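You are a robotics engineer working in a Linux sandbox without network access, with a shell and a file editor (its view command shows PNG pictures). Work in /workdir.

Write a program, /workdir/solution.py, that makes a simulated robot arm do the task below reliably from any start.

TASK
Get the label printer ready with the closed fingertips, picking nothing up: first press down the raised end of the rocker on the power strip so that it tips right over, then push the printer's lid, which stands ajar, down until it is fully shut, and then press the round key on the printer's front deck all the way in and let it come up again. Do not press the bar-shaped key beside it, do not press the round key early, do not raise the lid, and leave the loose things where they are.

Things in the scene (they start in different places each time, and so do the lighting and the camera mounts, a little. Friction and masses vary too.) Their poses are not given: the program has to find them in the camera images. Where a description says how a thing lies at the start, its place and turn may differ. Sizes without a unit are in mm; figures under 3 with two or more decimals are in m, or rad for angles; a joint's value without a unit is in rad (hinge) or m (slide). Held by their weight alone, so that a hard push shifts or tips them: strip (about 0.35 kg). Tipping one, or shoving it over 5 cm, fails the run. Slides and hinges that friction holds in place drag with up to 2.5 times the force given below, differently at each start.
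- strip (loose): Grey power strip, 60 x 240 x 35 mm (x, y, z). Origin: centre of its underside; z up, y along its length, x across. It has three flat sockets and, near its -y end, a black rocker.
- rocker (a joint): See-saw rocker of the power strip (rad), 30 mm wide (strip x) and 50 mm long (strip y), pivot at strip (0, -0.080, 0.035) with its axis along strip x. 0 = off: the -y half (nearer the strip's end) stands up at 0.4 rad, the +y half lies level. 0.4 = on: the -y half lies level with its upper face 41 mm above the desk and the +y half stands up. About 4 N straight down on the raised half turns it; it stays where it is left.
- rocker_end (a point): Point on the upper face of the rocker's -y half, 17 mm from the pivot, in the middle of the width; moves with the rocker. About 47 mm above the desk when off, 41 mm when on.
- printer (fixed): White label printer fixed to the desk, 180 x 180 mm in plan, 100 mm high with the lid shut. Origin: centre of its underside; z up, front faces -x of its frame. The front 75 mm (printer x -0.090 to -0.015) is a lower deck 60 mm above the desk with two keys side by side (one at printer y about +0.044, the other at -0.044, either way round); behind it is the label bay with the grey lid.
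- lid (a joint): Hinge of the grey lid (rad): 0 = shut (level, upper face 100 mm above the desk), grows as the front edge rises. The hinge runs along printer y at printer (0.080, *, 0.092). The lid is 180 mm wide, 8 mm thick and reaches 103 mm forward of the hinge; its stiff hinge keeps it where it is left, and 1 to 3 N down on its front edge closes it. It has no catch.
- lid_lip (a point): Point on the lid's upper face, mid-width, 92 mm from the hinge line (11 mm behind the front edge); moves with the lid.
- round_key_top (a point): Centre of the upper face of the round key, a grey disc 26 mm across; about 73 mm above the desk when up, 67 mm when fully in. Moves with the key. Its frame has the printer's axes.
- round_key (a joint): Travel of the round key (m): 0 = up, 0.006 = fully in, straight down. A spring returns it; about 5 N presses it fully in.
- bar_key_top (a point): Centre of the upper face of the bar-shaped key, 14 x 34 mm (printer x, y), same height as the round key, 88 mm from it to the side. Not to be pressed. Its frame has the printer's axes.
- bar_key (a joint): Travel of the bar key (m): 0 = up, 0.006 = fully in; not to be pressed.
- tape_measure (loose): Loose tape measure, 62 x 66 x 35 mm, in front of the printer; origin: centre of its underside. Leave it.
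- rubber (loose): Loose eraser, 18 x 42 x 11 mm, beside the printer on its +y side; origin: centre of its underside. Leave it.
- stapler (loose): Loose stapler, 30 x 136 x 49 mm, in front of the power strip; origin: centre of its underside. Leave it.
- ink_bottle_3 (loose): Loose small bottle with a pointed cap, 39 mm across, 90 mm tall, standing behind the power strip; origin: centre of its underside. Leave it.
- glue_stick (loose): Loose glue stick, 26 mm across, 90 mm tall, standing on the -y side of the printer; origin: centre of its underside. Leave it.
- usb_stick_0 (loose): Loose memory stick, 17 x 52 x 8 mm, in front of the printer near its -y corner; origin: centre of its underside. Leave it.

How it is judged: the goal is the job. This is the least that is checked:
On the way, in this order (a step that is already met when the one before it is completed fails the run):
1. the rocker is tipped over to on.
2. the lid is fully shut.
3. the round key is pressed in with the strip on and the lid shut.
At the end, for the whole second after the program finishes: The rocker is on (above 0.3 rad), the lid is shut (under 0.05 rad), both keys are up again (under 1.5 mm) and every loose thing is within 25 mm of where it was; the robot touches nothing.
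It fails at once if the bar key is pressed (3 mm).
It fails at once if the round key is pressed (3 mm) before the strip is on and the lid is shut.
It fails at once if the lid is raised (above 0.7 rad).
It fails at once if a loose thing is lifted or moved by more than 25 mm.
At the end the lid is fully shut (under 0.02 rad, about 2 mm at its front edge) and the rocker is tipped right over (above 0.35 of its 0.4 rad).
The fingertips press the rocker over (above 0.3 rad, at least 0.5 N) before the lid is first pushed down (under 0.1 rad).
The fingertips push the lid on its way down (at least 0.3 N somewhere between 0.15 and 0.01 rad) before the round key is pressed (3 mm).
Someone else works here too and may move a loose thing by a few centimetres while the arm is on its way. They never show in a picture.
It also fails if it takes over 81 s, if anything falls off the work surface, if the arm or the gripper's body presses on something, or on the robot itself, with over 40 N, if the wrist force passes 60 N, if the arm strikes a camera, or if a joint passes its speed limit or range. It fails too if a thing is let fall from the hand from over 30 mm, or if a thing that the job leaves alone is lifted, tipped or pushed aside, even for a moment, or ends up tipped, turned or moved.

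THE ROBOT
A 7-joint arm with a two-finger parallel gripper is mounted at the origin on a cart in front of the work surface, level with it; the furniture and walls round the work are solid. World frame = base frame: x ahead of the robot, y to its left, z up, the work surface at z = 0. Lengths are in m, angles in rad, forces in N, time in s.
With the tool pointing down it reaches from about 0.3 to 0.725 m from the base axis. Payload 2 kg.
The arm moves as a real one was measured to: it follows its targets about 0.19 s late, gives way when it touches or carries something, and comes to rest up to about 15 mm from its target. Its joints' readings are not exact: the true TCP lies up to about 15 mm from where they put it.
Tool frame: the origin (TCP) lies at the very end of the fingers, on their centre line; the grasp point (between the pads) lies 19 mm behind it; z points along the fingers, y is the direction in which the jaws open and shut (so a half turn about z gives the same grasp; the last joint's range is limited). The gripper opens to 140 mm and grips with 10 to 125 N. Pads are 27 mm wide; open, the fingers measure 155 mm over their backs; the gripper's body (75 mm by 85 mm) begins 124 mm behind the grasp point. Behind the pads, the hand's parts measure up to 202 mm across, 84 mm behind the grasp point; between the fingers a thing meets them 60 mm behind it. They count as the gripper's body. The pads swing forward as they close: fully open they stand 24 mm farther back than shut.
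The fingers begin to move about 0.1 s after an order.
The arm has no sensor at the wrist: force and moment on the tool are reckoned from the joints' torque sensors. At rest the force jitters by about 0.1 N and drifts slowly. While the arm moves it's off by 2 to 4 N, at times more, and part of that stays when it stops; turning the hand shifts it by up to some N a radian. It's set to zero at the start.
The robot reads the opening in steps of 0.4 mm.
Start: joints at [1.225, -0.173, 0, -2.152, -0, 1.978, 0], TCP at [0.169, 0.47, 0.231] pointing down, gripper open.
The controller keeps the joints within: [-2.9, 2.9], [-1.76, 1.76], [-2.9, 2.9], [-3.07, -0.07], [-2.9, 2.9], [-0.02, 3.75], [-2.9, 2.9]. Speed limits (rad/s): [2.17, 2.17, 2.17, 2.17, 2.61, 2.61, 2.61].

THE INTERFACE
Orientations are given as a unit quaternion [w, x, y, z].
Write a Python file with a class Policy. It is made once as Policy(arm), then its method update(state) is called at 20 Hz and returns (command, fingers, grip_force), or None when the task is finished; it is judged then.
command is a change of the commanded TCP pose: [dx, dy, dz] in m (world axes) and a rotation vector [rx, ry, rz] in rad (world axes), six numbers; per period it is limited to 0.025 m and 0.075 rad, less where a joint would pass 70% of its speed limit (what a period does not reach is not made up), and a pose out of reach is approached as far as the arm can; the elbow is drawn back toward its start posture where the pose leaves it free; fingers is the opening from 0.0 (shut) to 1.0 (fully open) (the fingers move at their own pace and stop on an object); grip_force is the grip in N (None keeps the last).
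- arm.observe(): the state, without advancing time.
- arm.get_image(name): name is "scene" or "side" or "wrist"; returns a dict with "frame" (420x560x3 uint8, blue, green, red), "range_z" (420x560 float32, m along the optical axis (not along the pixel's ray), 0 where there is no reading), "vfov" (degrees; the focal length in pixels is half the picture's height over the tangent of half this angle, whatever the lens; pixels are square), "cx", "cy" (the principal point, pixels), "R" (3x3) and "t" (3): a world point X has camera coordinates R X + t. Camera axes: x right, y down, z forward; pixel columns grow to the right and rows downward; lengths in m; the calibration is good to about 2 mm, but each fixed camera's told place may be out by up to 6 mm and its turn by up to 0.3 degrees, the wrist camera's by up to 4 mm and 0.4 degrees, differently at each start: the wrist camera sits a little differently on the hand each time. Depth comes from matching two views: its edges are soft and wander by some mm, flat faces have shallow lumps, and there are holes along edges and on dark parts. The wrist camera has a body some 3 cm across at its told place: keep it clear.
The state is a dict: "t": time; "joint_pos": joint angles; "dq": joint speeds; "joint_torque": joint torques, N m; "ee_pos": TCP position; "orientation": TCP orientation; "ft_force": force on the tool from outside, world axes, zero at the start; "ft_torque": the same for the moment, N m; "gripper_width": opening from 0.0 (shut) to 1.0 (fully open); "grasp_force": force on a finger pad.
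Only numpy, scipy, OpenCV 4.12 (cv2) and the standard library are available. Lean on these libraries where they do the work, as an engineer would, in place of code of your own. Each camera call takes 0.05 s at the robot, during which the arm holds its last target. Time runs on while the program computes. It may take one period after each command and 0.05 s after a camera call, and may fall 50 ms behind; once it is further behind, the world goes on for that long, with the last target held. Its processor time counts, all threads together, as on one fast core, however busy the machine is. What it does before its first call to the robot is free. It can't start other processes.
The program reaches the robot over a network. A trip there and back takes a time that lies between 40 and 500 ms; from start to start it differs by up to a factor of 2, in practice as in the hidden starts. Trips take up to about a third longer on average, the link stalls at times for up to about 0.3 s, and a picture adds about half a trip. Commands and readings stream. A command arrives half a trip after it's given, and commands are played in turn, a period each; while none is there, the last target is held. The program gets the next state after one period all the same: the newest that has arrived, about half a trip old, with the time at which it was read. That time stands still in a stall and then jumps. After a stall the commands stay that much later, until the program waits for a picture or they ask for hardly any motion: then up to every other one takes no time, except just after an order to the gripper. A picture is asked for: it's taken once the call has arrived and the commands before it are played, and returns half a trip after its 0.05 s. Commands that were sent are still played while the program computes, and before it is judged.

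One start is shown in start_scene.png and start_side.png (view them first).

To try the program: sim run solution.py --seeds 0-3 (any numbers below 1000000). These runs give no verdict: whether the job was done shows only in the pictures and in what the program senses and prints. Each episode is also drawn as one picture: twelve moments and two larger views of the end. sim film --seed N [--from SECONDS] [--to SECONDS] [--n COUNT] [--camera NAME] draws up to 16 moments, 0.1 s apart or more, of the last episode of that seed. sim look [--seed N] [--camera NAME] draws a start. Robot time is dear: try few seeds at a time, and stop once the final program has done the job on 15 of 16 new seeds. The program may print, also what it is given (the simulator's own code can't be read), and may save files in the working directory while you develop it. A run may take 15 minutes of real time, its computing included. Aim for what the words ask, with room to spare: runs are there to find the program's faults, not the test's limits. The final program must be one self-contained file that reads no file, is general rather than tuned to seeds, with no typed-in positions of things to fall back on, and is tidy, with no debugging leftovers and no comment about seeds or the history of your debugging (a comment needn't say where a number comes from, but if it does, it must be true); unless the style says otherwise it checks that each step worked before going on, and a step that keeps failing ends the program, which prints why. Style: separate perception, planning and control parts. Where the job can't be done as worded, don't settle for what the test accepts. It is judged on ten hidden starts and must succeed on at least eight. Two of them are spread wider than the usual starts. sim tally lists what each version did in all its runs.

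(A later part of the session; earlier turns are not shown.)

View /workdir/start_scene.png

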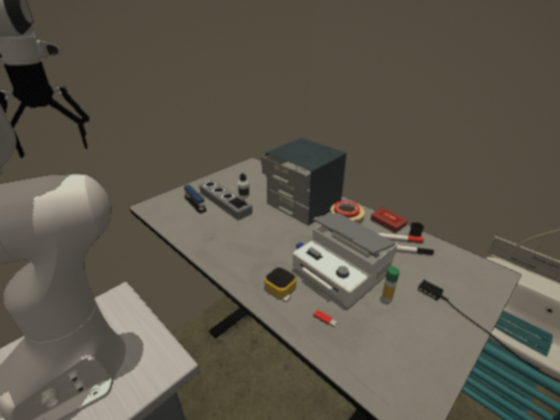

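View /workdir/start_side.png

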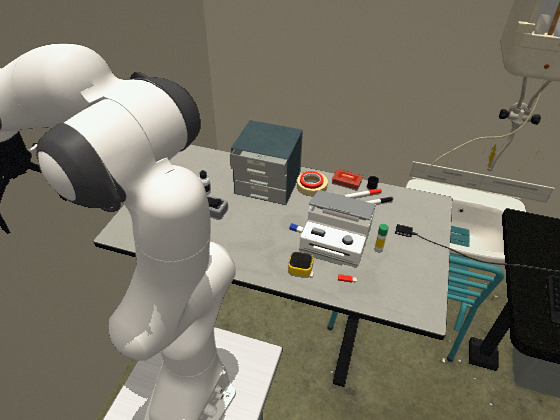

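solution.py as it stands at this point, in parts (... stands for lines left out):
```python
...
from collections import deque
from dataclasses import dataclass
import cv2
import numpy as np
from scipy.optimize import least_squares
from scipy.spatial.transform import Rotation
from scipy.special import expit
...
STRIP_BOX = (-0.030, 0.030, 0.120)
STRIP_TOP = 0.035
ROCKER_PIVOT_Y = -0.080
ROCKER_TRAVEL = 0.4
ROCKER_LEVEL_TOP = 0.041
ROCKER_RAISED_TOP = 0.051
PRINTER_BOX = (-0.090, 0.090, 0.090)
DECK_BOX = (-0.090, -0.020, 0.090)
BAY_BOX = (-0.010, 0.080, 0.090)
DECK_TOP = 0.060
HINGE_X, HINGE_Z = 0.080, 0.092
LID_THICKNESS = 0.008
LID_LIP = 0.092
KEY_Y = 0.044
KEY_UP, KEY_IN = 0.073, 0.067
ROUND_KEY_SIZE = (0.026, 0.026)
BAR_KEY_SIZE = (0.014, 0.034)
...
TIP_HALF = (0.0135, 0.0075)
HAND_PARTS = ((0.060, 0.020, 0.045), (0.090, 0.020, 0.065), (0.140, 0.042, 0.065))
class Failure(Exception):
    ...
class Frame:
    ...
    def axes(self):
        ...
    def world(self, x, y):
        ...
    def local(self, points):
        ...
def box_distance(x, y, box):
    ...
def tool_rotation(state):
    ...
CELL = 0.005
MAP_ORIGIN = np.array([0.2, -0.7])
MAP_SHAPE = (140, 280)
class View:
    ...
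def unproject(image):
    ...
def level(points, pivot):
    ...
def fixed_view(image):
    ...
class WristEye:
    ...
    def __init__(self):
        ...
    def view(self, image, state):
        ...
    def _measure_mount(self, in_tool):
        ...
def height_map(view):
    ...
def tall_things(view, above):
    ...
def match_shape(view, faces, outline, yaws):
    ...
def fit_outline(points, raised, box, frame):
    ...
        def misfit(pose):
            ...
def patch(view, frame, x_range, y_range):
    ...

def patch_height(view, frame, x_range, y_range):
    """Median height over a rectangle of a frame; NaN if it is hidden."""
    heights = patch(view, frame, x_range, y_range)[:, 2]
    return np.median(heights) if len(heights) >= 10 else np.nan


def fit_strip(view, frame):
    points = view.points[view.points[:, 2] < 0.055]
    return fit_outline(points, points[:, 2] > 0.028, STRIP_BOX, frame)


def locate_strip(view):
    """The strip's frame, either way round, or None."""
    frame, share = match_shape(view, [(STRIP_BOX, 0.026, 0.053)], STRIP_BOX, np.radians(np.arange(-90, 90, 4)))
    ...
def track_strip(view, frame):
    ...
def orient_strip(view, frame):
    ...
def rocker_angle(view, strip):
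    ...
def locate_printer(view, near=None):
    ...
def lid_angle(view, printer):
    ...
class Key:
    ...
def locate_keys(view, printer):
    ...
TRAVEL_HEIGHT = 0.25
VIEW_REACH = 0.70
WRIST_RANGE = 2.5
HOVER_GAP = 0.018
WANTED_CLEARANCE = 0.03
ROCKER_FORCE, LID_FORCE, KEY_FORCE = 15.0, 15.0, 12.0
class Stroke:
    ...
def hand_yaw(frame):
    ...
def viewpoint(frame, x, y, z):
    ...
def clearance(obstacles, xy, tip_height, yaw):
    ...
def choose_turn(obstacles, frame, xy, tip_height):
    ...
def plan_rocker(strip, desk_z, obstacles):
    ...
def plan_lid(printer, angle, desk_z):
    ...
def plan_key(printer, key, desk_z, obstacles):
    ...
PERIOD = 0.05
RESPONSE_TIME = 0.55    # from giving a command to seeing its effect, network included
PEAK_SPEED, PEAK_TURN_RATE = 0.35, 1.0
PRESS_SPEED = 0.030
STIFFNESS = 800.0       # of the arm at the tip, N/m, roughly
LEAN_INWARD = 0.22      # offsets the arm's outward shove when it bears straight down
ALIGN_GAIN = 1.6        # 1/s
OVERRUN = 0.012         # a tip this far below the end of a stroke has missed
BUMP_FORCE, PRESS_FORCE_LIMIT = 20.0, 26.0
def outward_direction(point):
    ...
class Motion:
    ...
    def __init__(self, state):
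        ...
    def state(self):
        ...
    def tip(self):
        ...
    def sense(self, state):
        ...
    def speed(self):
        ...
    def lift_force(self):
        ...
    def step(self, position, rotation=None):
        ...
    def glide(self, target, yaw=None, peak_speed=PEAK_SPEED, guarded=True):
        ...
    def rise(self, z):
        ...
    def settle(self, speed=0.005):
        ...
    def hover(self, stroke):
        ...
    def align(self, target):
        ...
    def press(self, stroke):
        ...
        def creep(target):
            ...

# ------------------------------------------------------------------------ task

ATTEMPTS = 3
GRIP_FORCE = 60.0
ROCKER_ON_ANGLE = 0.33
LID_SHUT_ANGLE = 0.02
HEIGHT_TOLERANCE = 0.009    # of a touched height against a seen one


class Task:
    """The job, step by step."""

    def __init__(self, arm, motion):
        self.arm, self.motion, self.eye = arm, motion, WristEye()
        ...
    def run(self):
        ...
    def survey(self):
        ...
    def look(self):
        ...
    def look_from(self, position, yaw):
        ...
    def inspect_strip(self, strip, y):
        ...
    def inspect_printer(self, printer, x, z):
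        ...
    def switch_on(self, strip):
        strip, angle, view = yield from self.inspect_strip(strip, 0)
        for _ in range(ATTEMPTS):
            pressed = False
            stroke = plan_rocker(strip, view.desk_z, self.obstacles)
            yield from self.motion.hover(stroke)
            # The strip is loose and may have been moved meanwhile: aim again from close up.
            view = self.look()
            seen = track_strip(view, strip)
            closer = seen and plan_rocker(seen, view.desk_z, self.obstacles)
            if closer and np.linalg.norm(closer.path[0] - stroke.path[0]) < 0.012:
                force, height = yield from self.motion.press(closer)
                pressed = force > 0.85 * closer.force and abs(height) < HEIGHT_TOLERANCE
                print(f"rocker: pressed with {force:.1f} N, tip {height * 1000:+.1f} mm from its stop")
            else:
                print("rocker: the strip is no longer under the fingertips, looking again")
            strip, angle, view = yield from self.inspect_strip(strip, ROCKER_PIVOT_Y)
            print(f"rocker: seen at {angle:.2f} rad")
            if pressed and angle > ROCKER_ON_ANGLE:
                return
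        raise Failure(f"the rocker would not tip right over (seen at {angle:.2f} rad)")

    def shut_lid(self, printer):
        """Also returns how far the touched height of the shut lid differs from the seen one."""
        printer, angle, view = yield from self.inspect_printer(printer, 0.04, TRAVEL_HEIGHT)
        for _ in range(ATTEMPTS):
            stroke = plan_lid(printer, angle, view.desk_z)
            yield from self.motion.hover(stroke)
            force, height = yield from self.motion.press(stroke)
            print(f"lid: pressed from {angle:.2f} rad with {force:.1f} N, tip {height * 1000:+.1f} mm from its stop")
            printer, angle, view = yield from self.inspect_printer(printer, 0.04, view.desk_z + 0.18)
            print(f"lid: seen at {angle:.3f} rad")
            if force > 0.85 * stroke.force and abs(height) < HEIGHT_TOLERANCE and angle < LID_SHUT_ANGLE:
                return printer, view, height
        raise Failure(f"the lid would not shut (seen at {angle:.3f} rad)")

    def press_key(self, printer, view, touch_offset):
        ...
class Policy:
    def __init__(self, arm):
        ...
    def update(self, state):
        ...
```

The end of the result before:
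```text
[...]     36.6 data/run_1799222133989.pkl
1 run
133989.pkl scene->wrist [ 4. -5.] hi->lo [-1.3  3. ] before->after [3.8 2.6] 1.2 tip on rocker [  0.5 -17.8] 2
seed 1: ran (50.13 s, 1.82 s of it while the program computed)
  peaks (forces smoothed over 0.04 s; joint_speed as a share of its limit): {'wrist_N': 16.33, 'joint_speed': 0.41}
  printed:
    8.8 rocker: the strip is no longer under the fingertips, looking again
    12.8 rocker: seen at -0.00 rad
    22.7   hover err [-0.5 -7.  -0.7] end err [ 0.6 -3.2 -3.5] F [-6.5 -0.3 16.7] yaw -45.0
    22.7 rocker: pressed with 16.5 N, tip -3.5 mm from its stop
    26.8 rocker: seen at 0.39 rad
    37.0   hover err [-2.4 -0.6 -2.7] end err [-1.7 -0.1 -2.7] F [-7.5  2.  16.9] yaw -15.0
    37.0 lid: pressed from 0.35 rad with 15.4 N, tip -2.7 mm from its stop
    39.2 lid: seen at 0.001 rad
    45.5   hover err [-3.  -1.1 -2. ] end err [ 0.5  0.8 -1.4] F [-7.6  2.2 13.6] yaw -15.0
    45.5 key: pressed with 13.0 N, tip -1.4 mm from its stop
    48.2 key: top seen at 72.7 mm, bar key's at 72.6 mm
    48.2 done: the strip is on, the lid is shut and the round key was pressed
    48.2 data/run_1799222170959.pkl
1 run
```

```bash
cd /workdir; python3 - <<'E'
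s=open('solution.py').read()
def rep(a,b,n=1):
    global s
    assert s.count(a)==n,a
    s=s.replace(a,b)
rep('''HEIGHT_TOLERANCE = 0.009    # of a touched height against a seen one
''','''FORCE_SHARE = 0.85                  # of a stroke's force, for the press to count
HEIGHT_TOLERANCE = 0.009            # of a touched height against a seen one
KEY_STOP_RANGE = (-0.005, 0.0025)   # the same for the key, once the lid has been touched
STRIP_SHIFT_LIMIT = 0.012           # beyond this the strip is sought again from above
''')
rep("force > 0.85 *","force > FORCE_SHARE *",3)
rep("stroke.path[0]) < 0.012","stroke.path[0]) < STRIP_SHIFT_LIMIT")
rep('''            if force > FORCE_SHARE * stroke.force and -0.005 < height < 0.0015 and round_key.top > KEY_UP - 0.002:
''','''            went_in = force > FORCE_SHARE * stroke.force and KEY_STOP_RANGE[0] < height < KEY_STOP_RANGE[1]
            if went_in and round_key.top > KEY_UP - 0.0015:
''')
rep('''        """Also returns how far the touched height of the shut lid differs from the seen one."""''',
'''        """Returns the printer's frame, the last view, and the shut lid's touched less its seen height."""''')
rep('''fit_strip(view, frame):
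''','''fit_strip(view, frame):
    """A rough frame of the strip refined against its outline."""
''')
open('solution.py','w').write(s)
E
sed -n '/^# -* control/,$p' solution.py; sim run solution.py --seeds 100-107 | grep -v printed
```

```text
# --------------------------------------------------------------------- control

PERIOD = 0.05
RESPONSE_TIME = 0.55    # from giving a command to seeing its effect, network included
PEAK_SPEED, PEAK_TURN_RATE = 0.35, 1.0
PRESS_SPEED = 0.030
STIFFNESS = 800.0       # of the arm at the tip, N/m, roughly
LEAN_INWARD = 0.22      # offsets the arm's outward shove when it bears straight down
ALIGN_GAIN = 1.6        # 1/s
OVERRUN = 0.012         # a tip this far below the end of a stroke has missed
BUMP_FORCE, PRESS_FORCE_LIMIT = 20.0, 26.0


def outward_direction(point):
    """The level unit vector from the base axis towards a point."""
    return np.r_[point[:2], 0.0] / np.linalg.norm(point[:2])


class Motion:
    """Keeps track of the commanded pose and moves it; the tool always points down."""

    def __init__(self, state):
        self.position = np.array(state["ee_pos"])
        self.rotation = tool_rotation(state)
        self.states = deque([state], maxlen=5)
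        self.fresh = True

    @property
    def state(self):
        return self.states[-1]

    @property
    def tip(self):
        return self.state["ee_pos"]

    def sense(self, state):
        self.fresh = state["t"] > self.state["t"]
        if self.fresh:
            self.states.append(state)

    def speed(self):
        oldest = self.states[0]
        return np.linalg.norm(self.tip - oldest["ee_pos"]) / max(self.state["t"] - oldest["t"], PERIOD)

    def lift_force(self):
        return np.mean([state["ft_force"][2] for state in list(self.states)[-3:]])

    def step(self, position, rotation=None):
        rotation = self.rotation if rotation is None else rotation
        command = np.r_[position - self.position, (rotation * self.rotation.inv()).as_rotvec()]
        self.position, self.rotation = position, rotation
        return command

    def glide(self, target, yaw=None, peak_speed=PEAK_SPEED, guarded=True):
        """A smooth straight move through free space."""
        start, start_rotation = self.position, self.rotation
        goal = start_rotation if yaw is None else Rotation.from_euler("xz", (np.pi, yaw))
        turn = (goal * start_rotation.inv()).as_rotvec()
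        duration = np.pi / 2 * max(np.linalg.norm(target - start) / peak_speed,
                                   np.linalg.norm(turn) / PEAK_TURN_RATE, 0.3)
        for phase in np.linspace(0, np.pi, int(duration / PERIOD) + 2)[1:]:
            if guarded and np.linalg.norm(self.state["ft_force"]) > BUMP_FORCE:
                raise Failure("the hand bumped into something")
            share = (1 - np.cos(phase)) / 2
            yield self.step(start + share * (target - start), Rotation.from_rotvec(share * turn) * start_rotation)

    def rise(self, z):
        """Straight up, also out of a contact, until the tip is most of the way there."""
        if z > self.position[2]:
            yield from self.glide(np.r_[self.position[:2], z], peak_speed=0.2, guarded=False)
            start = self.state["t"]
            while self.tip[2] < z - 0.045 and self.state["t"] < start + 2:
                yield self.step(self.position)

    def settle(self, speed=0.005):
        """Hold until the commands have taken effect and the tip has all but stopped."""
        start = self.state["t"]
        while self.state["t"] < start + RESPONSE_TIME or (self.speed() > speed and self.state["t"] < start + 2):
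            yield self.step(self.position)

    def hover(self, stroke):
        """Come down on the start of a stroke from straight above."""
        start = stroke.path[0]
        yield from self.glide(np.r_[start[:2], max(self.position[2], start[2])], stroke.yaw)
        yield from self.glide(start, peak_speed=0.18)
        yield from self.settle(speed=0.008)

    def align(self, target):
        """Shift the command so that a descent from a hover runs through the target.

        Joint friction leaves the tip off its command. Outwards one correction is enough, as
        those joints slide again in the descent; sideways the base joint must be worked loose.
        """
        outward = outward_direction(target)
        sideways = np.cross((0.0, 0.0, 1.0), outward)
        yield self.step(self.position + outward * np.clip((target - self.tip) @ outward, -0.02, 0.02))
        start = self.state["t"]
        while self.state["t"] < start + 3:
            error = (target - self.tip) @ sideways
            if abs(error) < 0.0015 and self.speed() < 0.004:
                return
            yield self.step(self.position + self.fresh * ALIGN_GAIN * PERIOD * error * sideways)

    def press(self, stroke):
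        """From a hover, follow a stroke and lean on its end.

        Returns the force reached and how far above the stroke's end the tip was stopped.
        """
        yield from self.align(stroke.path[0])
        zero, end_z = self.lift_force(), stroke.path[-1, 2]
        trim = np.r_[self.position[:2] - stroke.path[0, :2], 0.0]

        def creep(target):
            while (distance := np.linalg.norm(target - self.position)) > 1e-6:
                if self.lift_force() - zero > PRESS_FORCE_LIMIT or self.tip[2] < end_z - OVERRUN:
                    return False
                yield self.step(self.position + (target - self.position) * min(1, PRESS_SPEED * PERIOD / distance))
            return True

        for point in stroke.path[1:]:
            if not (yield from creep(point + trim)):
                break
        lean = np.array([0.0, 0.0, -1.0]) - LEAN_INWARD * outward_direction(self.position)
        missing = 0.8 * stroke.force
        for _ in range(4):
            free = yield from creep(self.position + lean * missing / STIFFNESS)
            yield from self.settle(speed=0.002)
            missing = stroke.force - (self.lift_force() - zero)
            if missing <= 0 or not free:
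                break
            missing += 2.0
        return self.lift_force() - zero, self.tip[2] - end_z


# ------------------------------------------------------------------------ task

ATTEMPTS = 3
GRIP_FORCE = 60.0
ROCKER_ON_ANGLE = 0.33
LID_SHUT_ANGLE = 0.02
FORCE_SHARE = 0.85                  # of a stroke's force, for the press to count
HEIGHT_TOLERANCE = 0.009            # of a touched height against a seen one
KEY_STOP_RANGE = (-0.005, 0.0025)   # the same for the key, once the lid has been touched
STRIP_SHIFT_LIMIT = 0.012           # beyond this the strip is sought again from above


class Task:
    """The job, step by step."""

    def __init__(self, arm, motion):
        self.arm, self.motion, self.eye = arm, motion, WristEye()
        self.obstacles = None

    def run(self):
        try:
            strip, printer = self.survey()
            yield from self.switch_on(strip)
            printer, view, touch_offset = yield from self.shut_lid(printer)
            yield from self.press_key(printer, view, touch_offset)
            print("done: the strip is on, the lid is shut and the round key was pressed")
        except Failure as failure:
            print(f"stopped: {failure}")
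            yield from self.motion.rise(TRAVEL_HEIGHT)
            yield from self.motion.settle()

    def survey(self):
        """Rough frames of the strip and the printer; the first picture also maps tall furniture."""
        strip = printer = None
        for camera in ("scene", "side", "scene"):
            view = fixed_view(self.arm.get_image(camera))
            strip, printer = strip or locate_strip(view), printer or locate_printer(view)
            if self.obstacles is None:
                self.obstacles = tall_things(view, above=0.17)
            if strip and printer:
                return strip, printer
        raise Failure(f"the {'printer' if strip else 'power strip'} was not found")

    def look(self):
        image = self.arm.get_image("wrist")
        return self.eye.view(image, self.arm.observe())

    def look_from(self, position, yaw):
        yield from self.motion.rise(position[2])
        yield from self.motion.glide(position, yaw)
        yield from self.motion.settle()
        return self.look()

    def inspect_strip(self, strip, y):
        """From above the strip: its frame, the rocker's angle and the view."""
        for _ in range(ATTEMPTS):
            view = yield from self.look_from(*viewpoint(strip, 0, y, TRAVEL_HEIGHT))
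            found = locate_strip(view)
            oriented = found and orient_strip(view, found)
            if oriented and np.isfinite(angle := rocker_angle(view, oriented)):
                return oriented, angle, view
            strip, y = found or self.survey()[0], 0
        raise Failure("the wrist camera does not show the strip's rocker")

    def inspect_printer(self, printer, x, z):
        """From above the printer: its frame, the lid's angle and the view."""
        for attempt in range(ATTEMPTS):
            view = yield from self.look_from(*viewpoint(printer, x - 0.01 * attempt, 0, z + 0.01 * attempt))
            found = locate_printer(view, near=printer)
            if found and np.isfinite(angle := lid_angle(view, found)) and locate_keys(view, found):
                return found, angle, view
        raise Failure("the wrist camera does not show the printer's lid and keys")

    def switch_on(self, strip):
        strip, angle, view = yield from self.inspect_strip(strip, 0)
        for _ in range(ATTEMPTS):
            pressed = False
            stroke = plan_rocker(strip, view.desk_z, self.obstacles)
            yield from self.motion.hover(stroke)
            # The strip is loose and may have been moved meanwhile: aim again from close up.
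            view = self.look()
            seen = track_strip(view, strip)
            closer = seen and plan_rocker(seen, view.desk_z, self.obstacles)
            if closer and np.linalg.norm(closer.path[0] - stroke.path[0]) < STRIP_SHIFT_LIMIT:
                force, height = yield from self.motion.press(closer)
                pressed = force > FORCE_SHARE * closer.force and abs(height) < HEIGHT_TOLERANCE
                print(f"rocker: pressed with {force:.1f} N, tip {height * 1000:+.1f} mm from its stop")
            else:
                print("rocker: the strip is no longer under the fingertips, looking again")
            strip, angle, view = yield from self.inspect_strip(strip, ROCKER_PIVOT_Y)
            print(f"rocker: seen at {angle:.2f} rad")
            if pressed and angle > ROCKER_ON_ANGLE:
                return
        raise Failure(f"the rocker would not tip right over (seen at {angle:.2f} rad)")

    def shut_lid(self, printer):
        """Returns the printer's frame, the last view, and the shut lid's touched less its seen height."""
        printer, angle, view = yield from self.inspect_printer(printer, 0.04, TRAVEL_HEIGHT)
        for _ in range(ATTEMPTS):
            stroke = plan_lid(printer, angle, view.desk_z)
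            yield from self.motion.hover(stroke)
            force, height = yield from self.motion.press(stroke)
            print(f"lid: pressed from {angle:.2f} rad with {force:.1f} N, tip {height * 1000:+.1f} mm from its stop")
            printer, angle, view = yield from self.inspect_printer(printer, 0.04, view.desk_z + 0.18)
            print(f"lid: seen at {angle:.3f} rad")
            if force > FORCE_SHARE * stroke.force and abs(height) < HEIGHT_TOLERANCE and angle < LID_SHUT_ANGLE:
                return printer, view, height
        raise Failure(f"the lid would not shut (seen at {angle:.3f} rad)")

    def press_key(self, printer, view, touch_offset):
        round_key, _ = locate_keys(view, printer)
        for _ in range(ATTEMPTS):
            stroke = plan_key(printer, round_key, view.desk_z + touch_offset, self.obstacles)
            yield from self.motion.hover(stroke)
            force, height = yield from self.motion.press(stroke)
            print(f"key: pressed with {force:.1f} N, tip {height * 1000:+.1f} mm from its stop")
            printer, angle, view = yield from self.inspect_printer(printer, 0.04, view.desk_z + 0.18)
            round_key, bar_key = locate_keys(view, printer)
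            print(f"key: top seen at {round_key.top * 1000:.1f} mm, bar key's at {bar_key.top * 1000:.1f} mm")
            if angle > 2 * LID_SHUT_ANGLE:
                raise Failure(f"the lid has come open again (seen at {angle:.3f} rad)")
            went_in = force > FORCE_SHARE * stroke.force and KEY_STOP_RANGE[0] < height < KEY_STOP_RANGE[1]
            if went_in and round_key.top > KEY_UP - 0.0015:
                return
        raise Failure("the round key did not go all the way in and come up again")


class Policy:
    def __init__(self, arm):
        self.motion = Motion(arm.observe())
        self.commands = Task(arm, self.motion).run()

    def update(self, state):
        self.motion.sense(state)
        command = next(self.commands, None)
        return None if command is None else (command, 0.0, GRIP_FORCE)
seed 100: ran (40.68 s, 1.37 s of it while the program computed)
  peaks (forces smoothed over 0.04 s; joint_speed as a share of its limit): {'wrist_N': 16.76, 'joint_speed': 0.55}
    rocker: pressed with 16.7 N, tip -1.0 mm from its stop
    rocker: seen at 0.40 rad
    lid: pressed from 0.37 rad with 15.4 N, tip +0.8 mm from its stop
    lid: seen at 0.000 rad
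    key: pressed with 13.6 N, tip -1.8 mm from its stop
    key: top seen at 72.7 mm, bar key's at 72.8 mm
    done: the strip is on, the lid is shut and the round key was pressed
seed 101: ran (38.22 s, 1.41 s of it while the program computed)
  peaks (forces smoothed over 0.04 s; joint_speed as a share of its limit): {'wrist_N': 19.54, 'joint_speed': 0.53}
    rocker: pressed with 17.9 N, tip -2.5 mm from its stop
    rocker: seen at 0.41 rad
    lid: pressed from 0.33 rad with 16.1 N, tip -1.2 mm from its stop
    lid: seen at 0.001 rad
    key: pressed with 12.7 N, tip -1.7 mm from its stop
    key: top seen at 72.8 mm, bar key's at 72.6 mm
    done: the strip is on, the lid is shut and the round key was pressed
seed 102: ran (37.08 s, 1.37 s of it while the program computed)
  peaks (forces smoothed over 0.04 s; joint_speed as a share of its limit): {'wrist_N': 18.28, 'joint_speed': 0.45}
    rocker: pressed with 16.8 N, tip +2.6 mm from its stop
    rocker: seen at 0.40 rad
    lid: pressed from 0.29 rad with 16.2 N, tip +2.6 mm from its stop
    lid: seen at -0.001 rad
    key: pressed with 12.6 N, tip -0.4 mm from its stop
    key: top seen at 72.7 mm, bar key's at 72.7 mm
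    done: the strip is on, the lid is shut and the round key was pressed
seed 103: ran (43.01 s, 1.37 s of it while the program computed)
  peaks (forces smoothed over 0.04 s; joint_speed as a share of its limit): {'wrist_N': 17.73, 'joint_speed': 0.55}
    rocker: pressed with 17.5 N, tip -1.0 mm from its stop
    rocker: seen at 0.39 rad
    lid: pressed from 0.27 rad with 16.0 N, tip +0.5 mm from its stop
    lid: seen at 0.001 rad
    key: pressed with 12.1 N, tip -2.1 mm from its stop
    key: top seen at 72.7 mm, bar key's at 72.6 mm
    done: the strip is on, the lid is shut and the round key was pressed
seed 104: ran (39.98 s, 1.38 s of it while the program computed)
  peaks (forces smoothed over 0.04 s; joint_speed as a share of its limit): {'wrist_N': 17.93, 'joint_speed': 0.39}
    rocker: pressed with 16.8 N, tip -2.9 mm from its stop
    rocker: seen at 0.40 rad
    lid: pressed from 0.31 rad with 15.0 N, tip -2.2 mm from its stop
    lid: seen at 0.001 rad
    key: pressed with 12.3 N, tip -1.4 mm from its stop
    key: top seen at 72.7 mm, bar key's at 72.5 mm
    done: the strip is on, the lid is shut and the round key was pressed
seed 105: ran (43.97 s, 1.38 s of it while the program computed)
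  peaks (forces smoothed over 0.04 s; joint_speed as a share of its limit): {'wrist_N': 18.13, 'joint_speed': 0.46}
    rocker: pressed with 17.4 N, tip -1.7 mm from its stop
    rocker: seen at 0.40 rad
    lid: pressed from 0.36 rad with 15.1 N, tip -0.2 mm from its stop
    lid: seen at -0.001 rad
    key: pressed with 12.5 N, tip -1.7 mm from its stop
    key: top seen at 72.8 mm, bar key's at 72.6 mm
    done: the strip is on, the lid is shut and the round key was pressed
seed 106: ran (38.86 s, 1.37 s of it while the program computed)
  peaks (forces smoothed over 0.04 s; joint_speed as a share of its limit): {'wrist_N': 16.84, 'joint_speed': 0.38}
    rocker: pressed with 16.3 N, tip -2.8 mm from its stop
    rocker: seen at 0.40 rad
    lid: pressed from 0.40 rad with 15.9 N, tip -1.5 mm from its stop
    lid: seen at 0.002 rad
    key: pressed with 14.3 N, tip -1.8 mm from its stop
    key: top seen at 72.9 mm, bar key's at 72.6 mm
    done: the strip is on, the lid is shut and the round key was pressed
seed 107: ran (40.93 s, 1.35 s of it while the program computed)
  peaks (forces smoothed over 0.04 s; joint_speed as a share of its limit): {'wrist_N': 16.52, 'joint_speed': 0.5}
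    rocker: pressed with 17.4 N, tip +0.6 mm from its stop
    rocker: seen at 0.39 rad
    lid: pressed from 0.40 rad with 15.7 N, tip +2.2 mm from its stop
    lid: seen at 0.003 rad
    key: pressed with 12.1 N, tip -2.1 mm from its stop
    key: top seen at 72.8 mm, bar key's at 72.7 mm
    done: the strip is on, the lid is shut and the round key was pressed
seed 100 drawn, picture: /workdir/pics/film_33_100.png
seed 101 drawn, picture: /workdir/pics/film_33_101.png
seed 102 drawn, picture: /workdir/pics/film_33_102.png
seed 103 drawn, picture: /workdir/pics/film_33_103.png
seed 104 drawn, picture: /workdir/pics/film_33_104.png
seed 105 drawn, picture: /workdir/pics/film_33_105.png
seed 106 drawn, picture: /workdir/pics/film_33_106.png
seed 107 drawn, picture: /workdir/pics/film_33_107.png
8 run
```

```bash
cd /workdir; sim run solution.py --seeds 108-115 | grep -v printed | grep -v drawn; python3 - <<'E'
import cv2,glob,numpy as np
T=[];W=[]
for s in range(100,116):
    im=cv2.imread(glob.glob('pics/film_*_%d.png'%s)[0])
    a=im[60:200,60:260]; b=im[450+60:450+200,900+60:900+260]
    T.append(cv2.resize(np.hstack([a,b]),None,fx=2,fy=2,interpolation=cv2.INTER_CUBIC)); W.append(cv2.resize(im[675:,:600],None,fx=.6,fy=.6))
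for k in (0,1): cv2.imwrite('pics/se%d.png'%k,np.vstack([np.hstack(T[i:i+2]) for i in range(8*k,8*k+8,2)]))
cv2.imwrite('pics/w.png',np.vstack([np.hstack(W[i:i+4]) for i in range(0,16,4)]))
E
sim tally
```

View /workdir/pics/se0.png

View /workdir/pics/se1.png

View /workdir/pics/w.png

```text
seed 108: ran (40.41 s, 1.38 s of it while the program computed)
  peaks (forces smoothed over 0.04 s; joint_speed as a share of its limit): {'wrist_N': 16.59, 'joint_speed': 0.47}
    rocker: pressed with 17.1 N, tip +1.7 mm from its stop
    rocker: seen at 0.41 rad
    lid: pressed from 0.30 rad with 15.8 N, tip +3.5 mm from its stop
    lid: seen at 0.001 rad
    key: pressed with 12.5 N, tip -2.2 mm from its stop
    key: top seen at 72.9 mm, bar key's at 72.7 mm
    done: the strip is on, the lid is shut and the round key was pressed
seed 109: ran (39.01 s, 1.38 s of it while the program computed)
  peaks (forces smoothed over 0.04 s; joint_speed as a share of its limit): {'wrist_N': 17.56, 'joint_speed': 0.36}
    rocker: pressed with 17.9 N, tip -1.8 mm from its stop
    rocker: seen at 0.41 rad
    lid: pressed from 0.28 rad with 16.4 N, tip -2.1 mm from its stop
    lid: seen at 0.001 rad
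    key: pressed with 13.6 N, tip -0.2 mm from its stop
    key: top seen at 72.8 mm, bar key's at 72.7 mm
    done: the strip is on, the lid is shut and the round key was pressed
seed 110: ran (40.02 s, 1.36 s of it while the program computed)
  peaks (forces smoothed over 0.04 s; joint_speed as a share of its limit): {'wrist_N': 18.8, 'joint_speed': 0.48}
    rocker: pressed with 18.9 N, tip -2.3 mm from its stop
    rocker: seen at 0.43 rad
    lid: pressed from 0.42 rad with 15.7 N, tip -0.6 mm from its stop
    lid: seen at 0.001 rad
    key: pressed with 14.0 N, tip -1.7 mm from its stop
    key: top seen at 72.8 mm, bar key's at 72.7 mm
    done: the strip is on, the lid is shut and the round key was pressed
seed 111: ran (36.7 s, 1.39 s of it while the program computed)
  peaks (forces smoothed over 0.04 s; joint_speed as a share of its limit): {'wrist_N': 15.77, 'joint_speed': 0.45}
    rocker: pressed with 15.8 N, tip -0.7 mm from its stop
    rocker: seen at 0.42 rad
    lid: pressed from 0.38 rad with 15.8 N, tip +0.9 mm from its stop
    lid: seen at 0.000 rad
    key: pressed with 12.7 N, tip -1.9 mm from its stop
    key: top seen at 72.9 mm, bar key's at 72.6 mm
    done: the strip is on, the lid is shut and the round key was pressed
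seed 112: ran (40.37 s, 1.32 s of it while the program computed)
  peaks (forces smoothed over 0.04 s; joint_speed as a share of its limit): {'wrist_N': 16.42, 'joint_speed': 0.43}
    rocker: pressed with 16.3 N, tip -2.1 mm from its stop
    rocker: seen at 0.40 rad
    lid: pressed from 0.44 rad with 15.6 N, tip -1.3 mm from its stop
    lid: seen at 0.001 rad
    key: pressed with 12.5 N, tip -1.4 mm from its stop
    key: top seen at 72.8 mm, bar key's at 72.5 mm
    done: the strip is on, the lid is shut and the round key was pressed
seed 113: ran (39.56 s, 1.34 s of it while the program computed)
  peaks (forces smoothed over 0.04 s; joint_speed as a share of its limit): {'wrist_N': 19.06, 'joint_speed': 0.38}
    rocker: pressed with 18.6 N, tip -1.3 mm from its stop
    rocker: seen at 0.40 rad
    lid: pressed from 0.43 rad with 16.4 N, tip -0.3 mm from its stop
    lid: seen at -0.000 rad
    key: pressed with 12.5 N, tip -1.5 mm from its stop
    key: top seen at 72.9 mm, bar key's at 72.6 mm
    done: the strip is on, the lid is shut and the round key was pressed
seed 114: ran (37.23 s, 1.4 s of it while the program computed)
  peaks (forces smoothed over 0.04 s; joint_speed as a share of its limit): {'wrist_N': 17.25, 'joint_speed': 0.48}
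    rocker: pressed with 17.4 N, tip +1.0 mm from its stop
    rocker: seen at 0.38 rad
    lid: pressed from 0.27 rad with 15.7 N, tip +0.7 mm from its stop
    lid: seen at -0.000 rad
    key: pressed with 12.9 N, tip -0.4 mm from its stop
    key: top seen at 72.7 mm, bar key's at 72.6 mm
    done: the strip is on, the lid is shut and the round key was pressed
seed 115: ran (36.88 s, 1.4 s of it while the program computed)
  peaks (forces smoothed over 0.04 s; joint_speed as a share of its limit): {'wrist_N': 17.42, 'joint_speed': 0.36}
    rocker: pressed with 16.1 N, tip +3.3 mm from its stop
    rocker: seen at 0.41 rad
    lid: pressed from 0.45 rad with 15.8 N, tip +4.9 mm from its stop
    lid: seen at 0.001 rad
    key: pressed with 12.4 N, tip -1.5 mm from its stop
    key: top seen at 72.7 mm, bar key's at 72.7 mm
    done: the strip is on, the lid is shut and the round key was pressed
8 run
version 1, dev/cap0.py: 1 runs, on seeds 1; peak wrist force 0 N, highest fall 0 mm, largest shift of a thing to be left alone 0 mm
version 2, dev/cap1.py: 12 runs, on seeds 2-13; peak wrist force 0 N, highest fall 0 mm, largest shift of a thing to be left alone 0 mm
version 3, dev/ex1.py: 1 runs, on seeds 3; peak wrist force 19 N, highest fall 0 mm, largest shift of a thing to be left alone 0 mm
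version 4, dev/rec.py: 2 runs, on seeds 6-7; peak wrist force 16 N, highest fall 0 mm, largest shift of a thing to be left alone 0 mm
version 5, dev/rec.py: 3 runs, on seeds 1-2,6; peak wrist force 18 N, highest fall 0 mm, largest shift of a thing to be left alone 0 mm
version 6, dev/rec.py: 4 runs, on seeds 20-23; peak wrist force 17 N, highest fall 0 mm, largest shift of a thing to be left alone 0 mm
version 7, dev/rec.py: 1 runs, on seeds 20; peak wrist force 18 N, highest fall 0 mm, largest shift of a thing to be left alone 0 mm
version 8, dev/fake.py: 1 runs, on seeds 1; peak wrist force 16 N, highest fall 0 mm, largest shift of a thing to be left alone 0 mm
version 9, solution.py as it stands: 16 runs, on seeds 100-115; peak wrist force 20 N, highest fall 0 mm, largest shift of a thing to be left alone 0 mm
```

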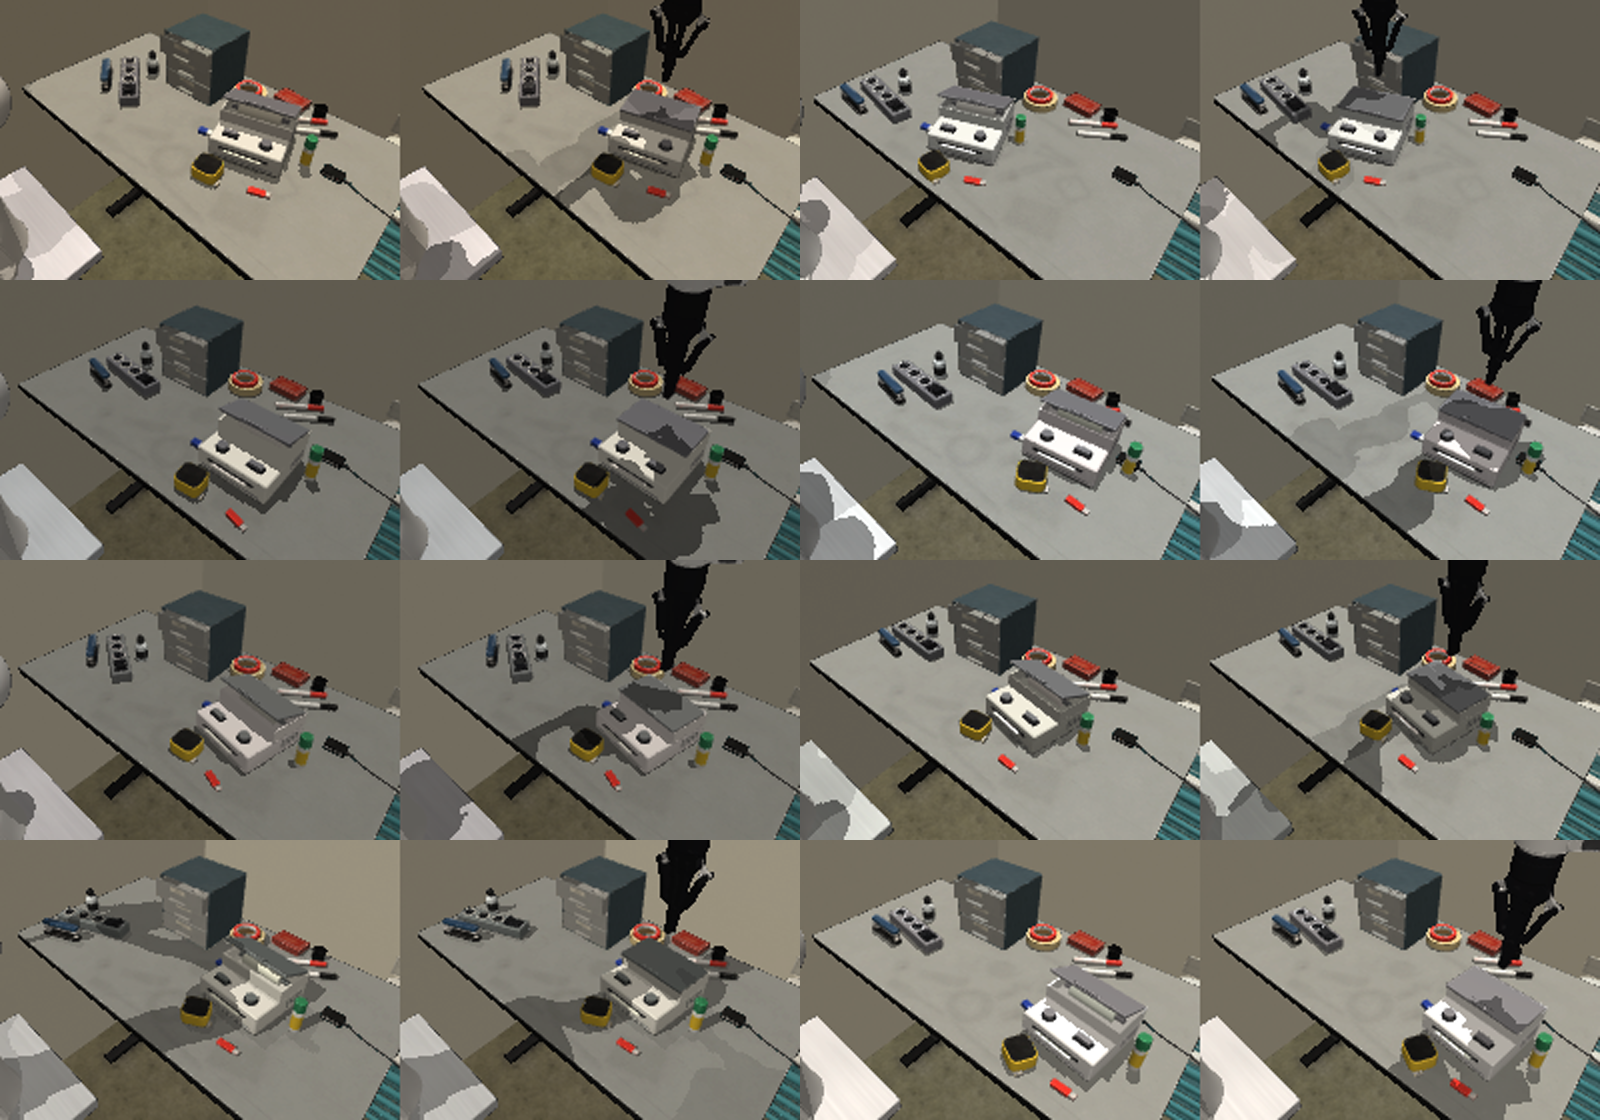

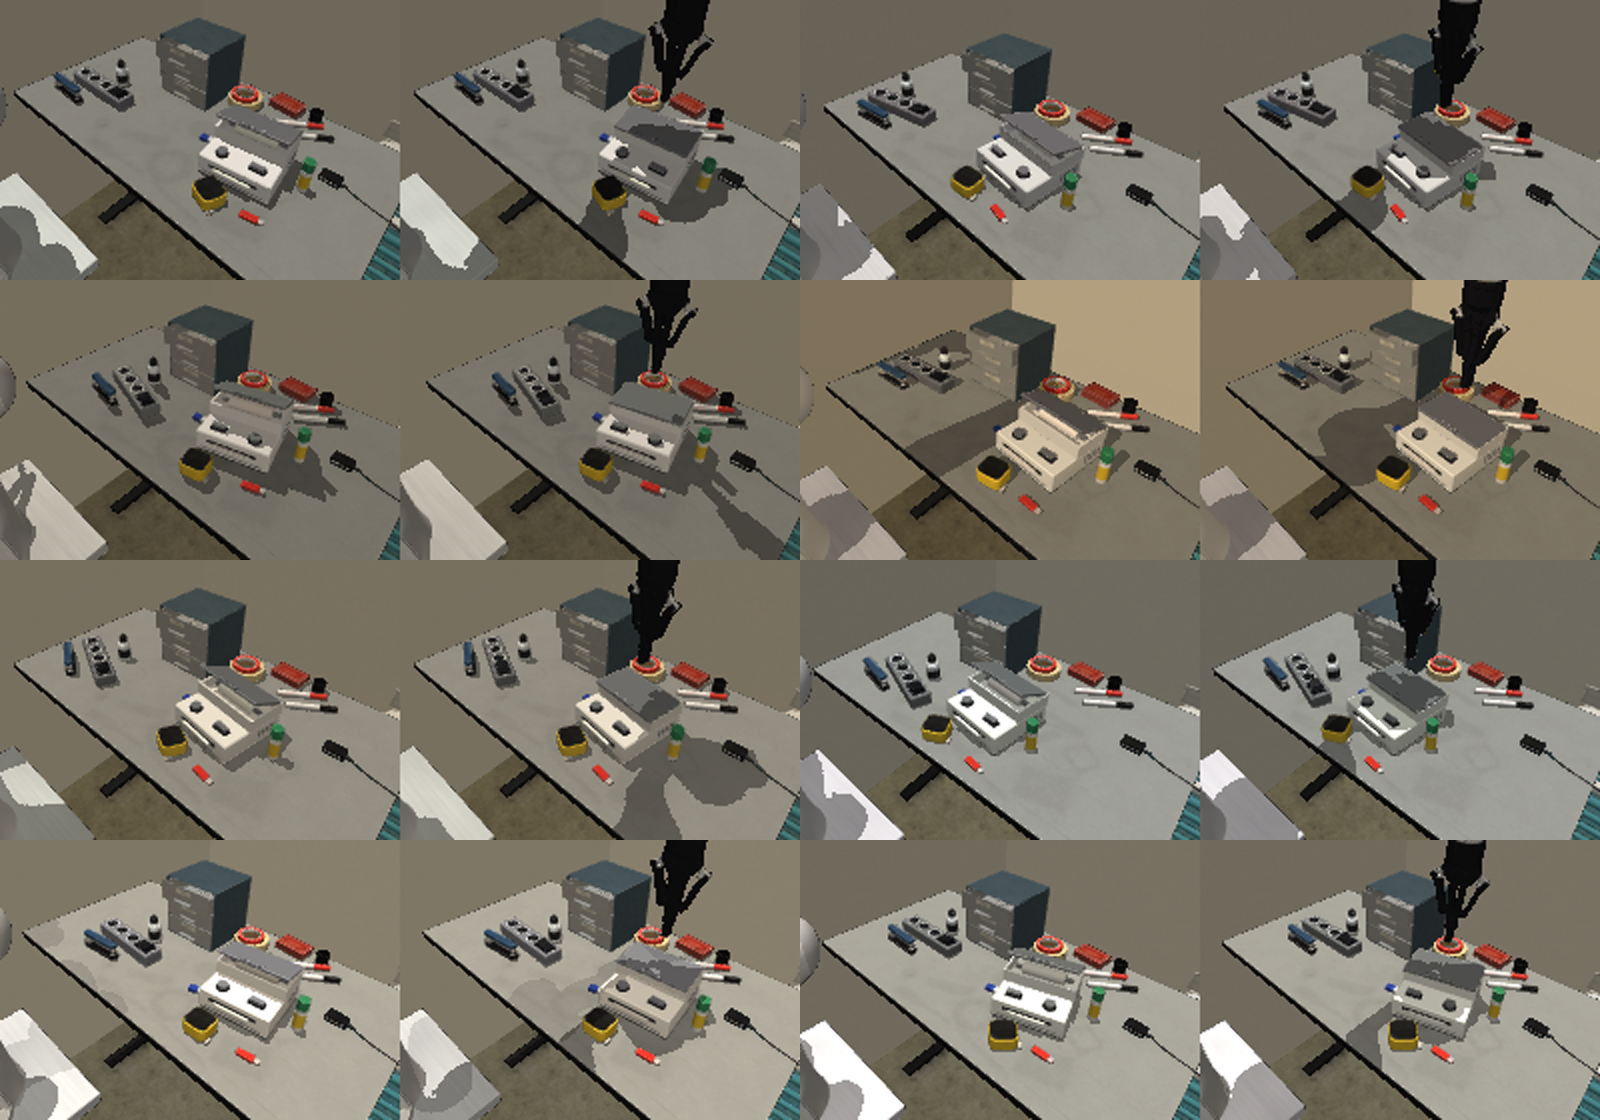

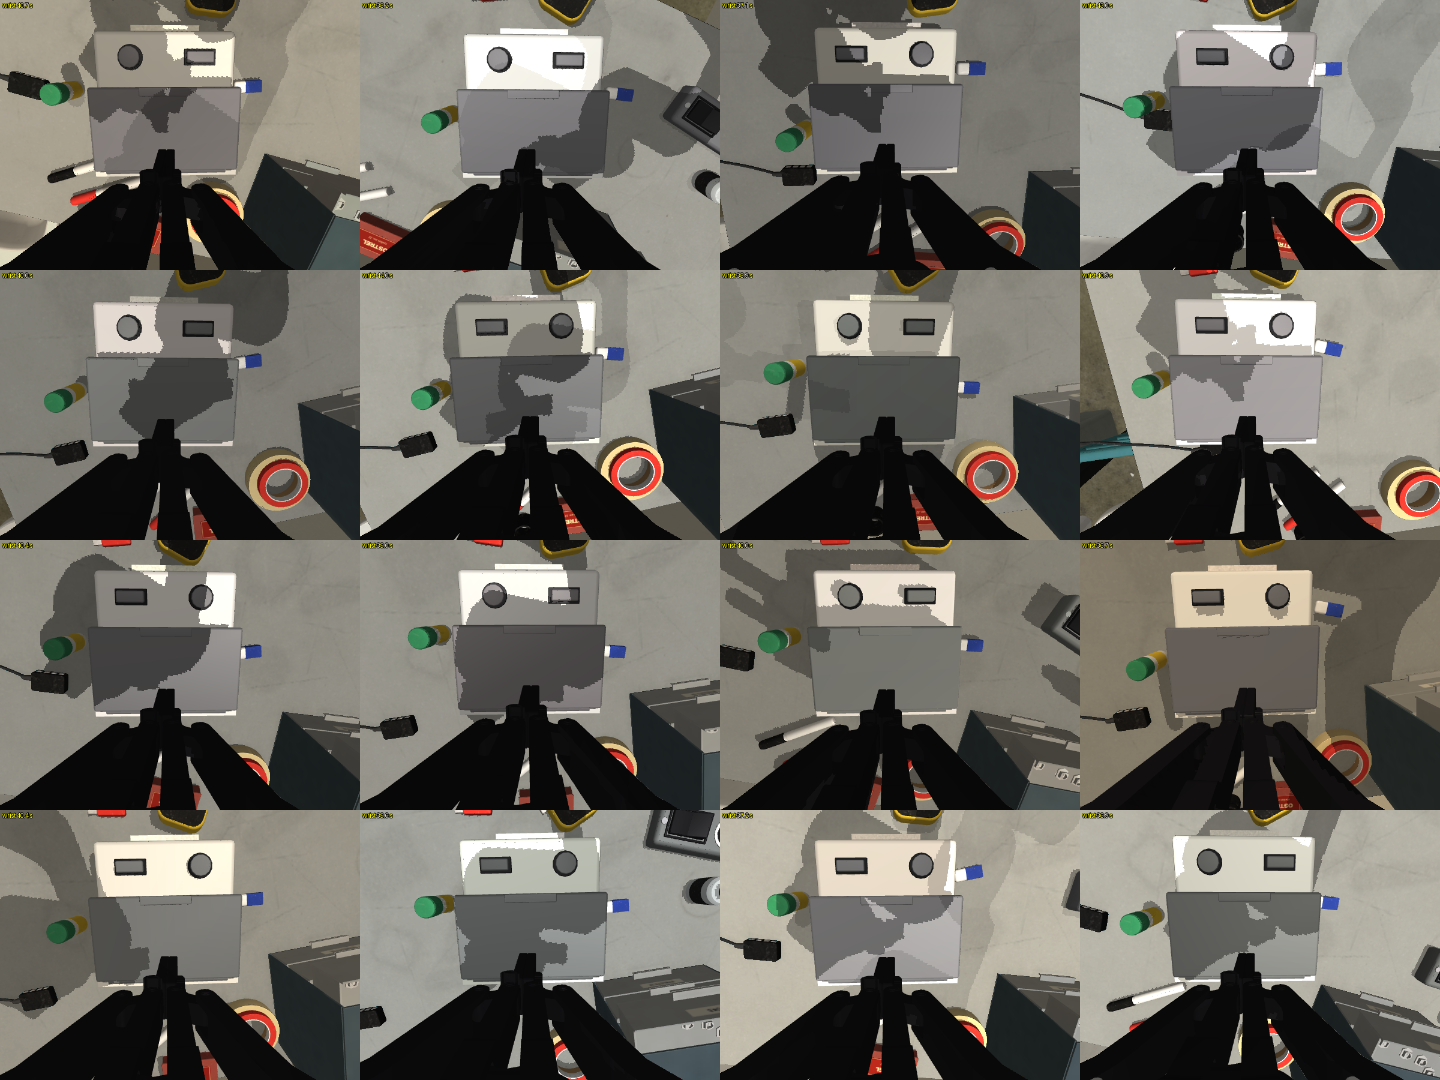

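```bash
cd /workdir; sim film --seed 100 --from 32 --to 38 --n 6 --camera wrist; sim film --seed 102 --from 29 --to 35 --n 6 --camera wrist; python3 - <<'E'
import cv2,glob,os,numpy as np
f=sorted(glob.glob('pics/*.png'),key=os.path.getmtime)[-2:]; print(f)
cv2.imwrite('pics/k.png',np.vstack([cv2.imread(x) for x in f]))
E
```

View /workdir/pics/k.png

```text
picture: /workdir/pics/part_0_100.png
picture: /workdir/pics/part_1_102.png
['pics/part_0_100.png', 'pics/part_1_102.png']
```

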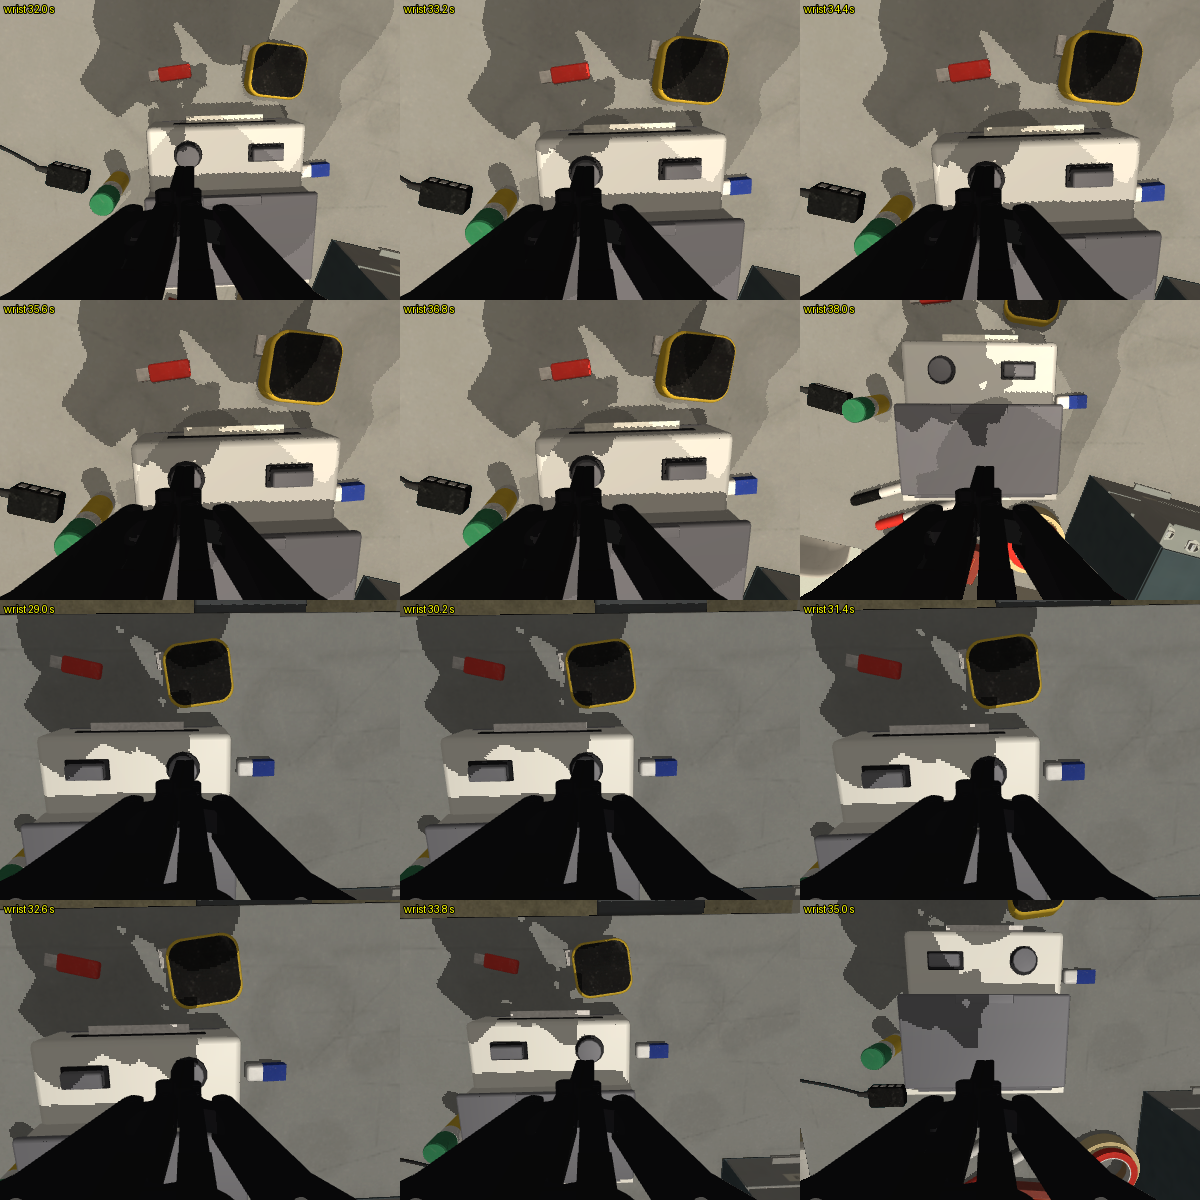

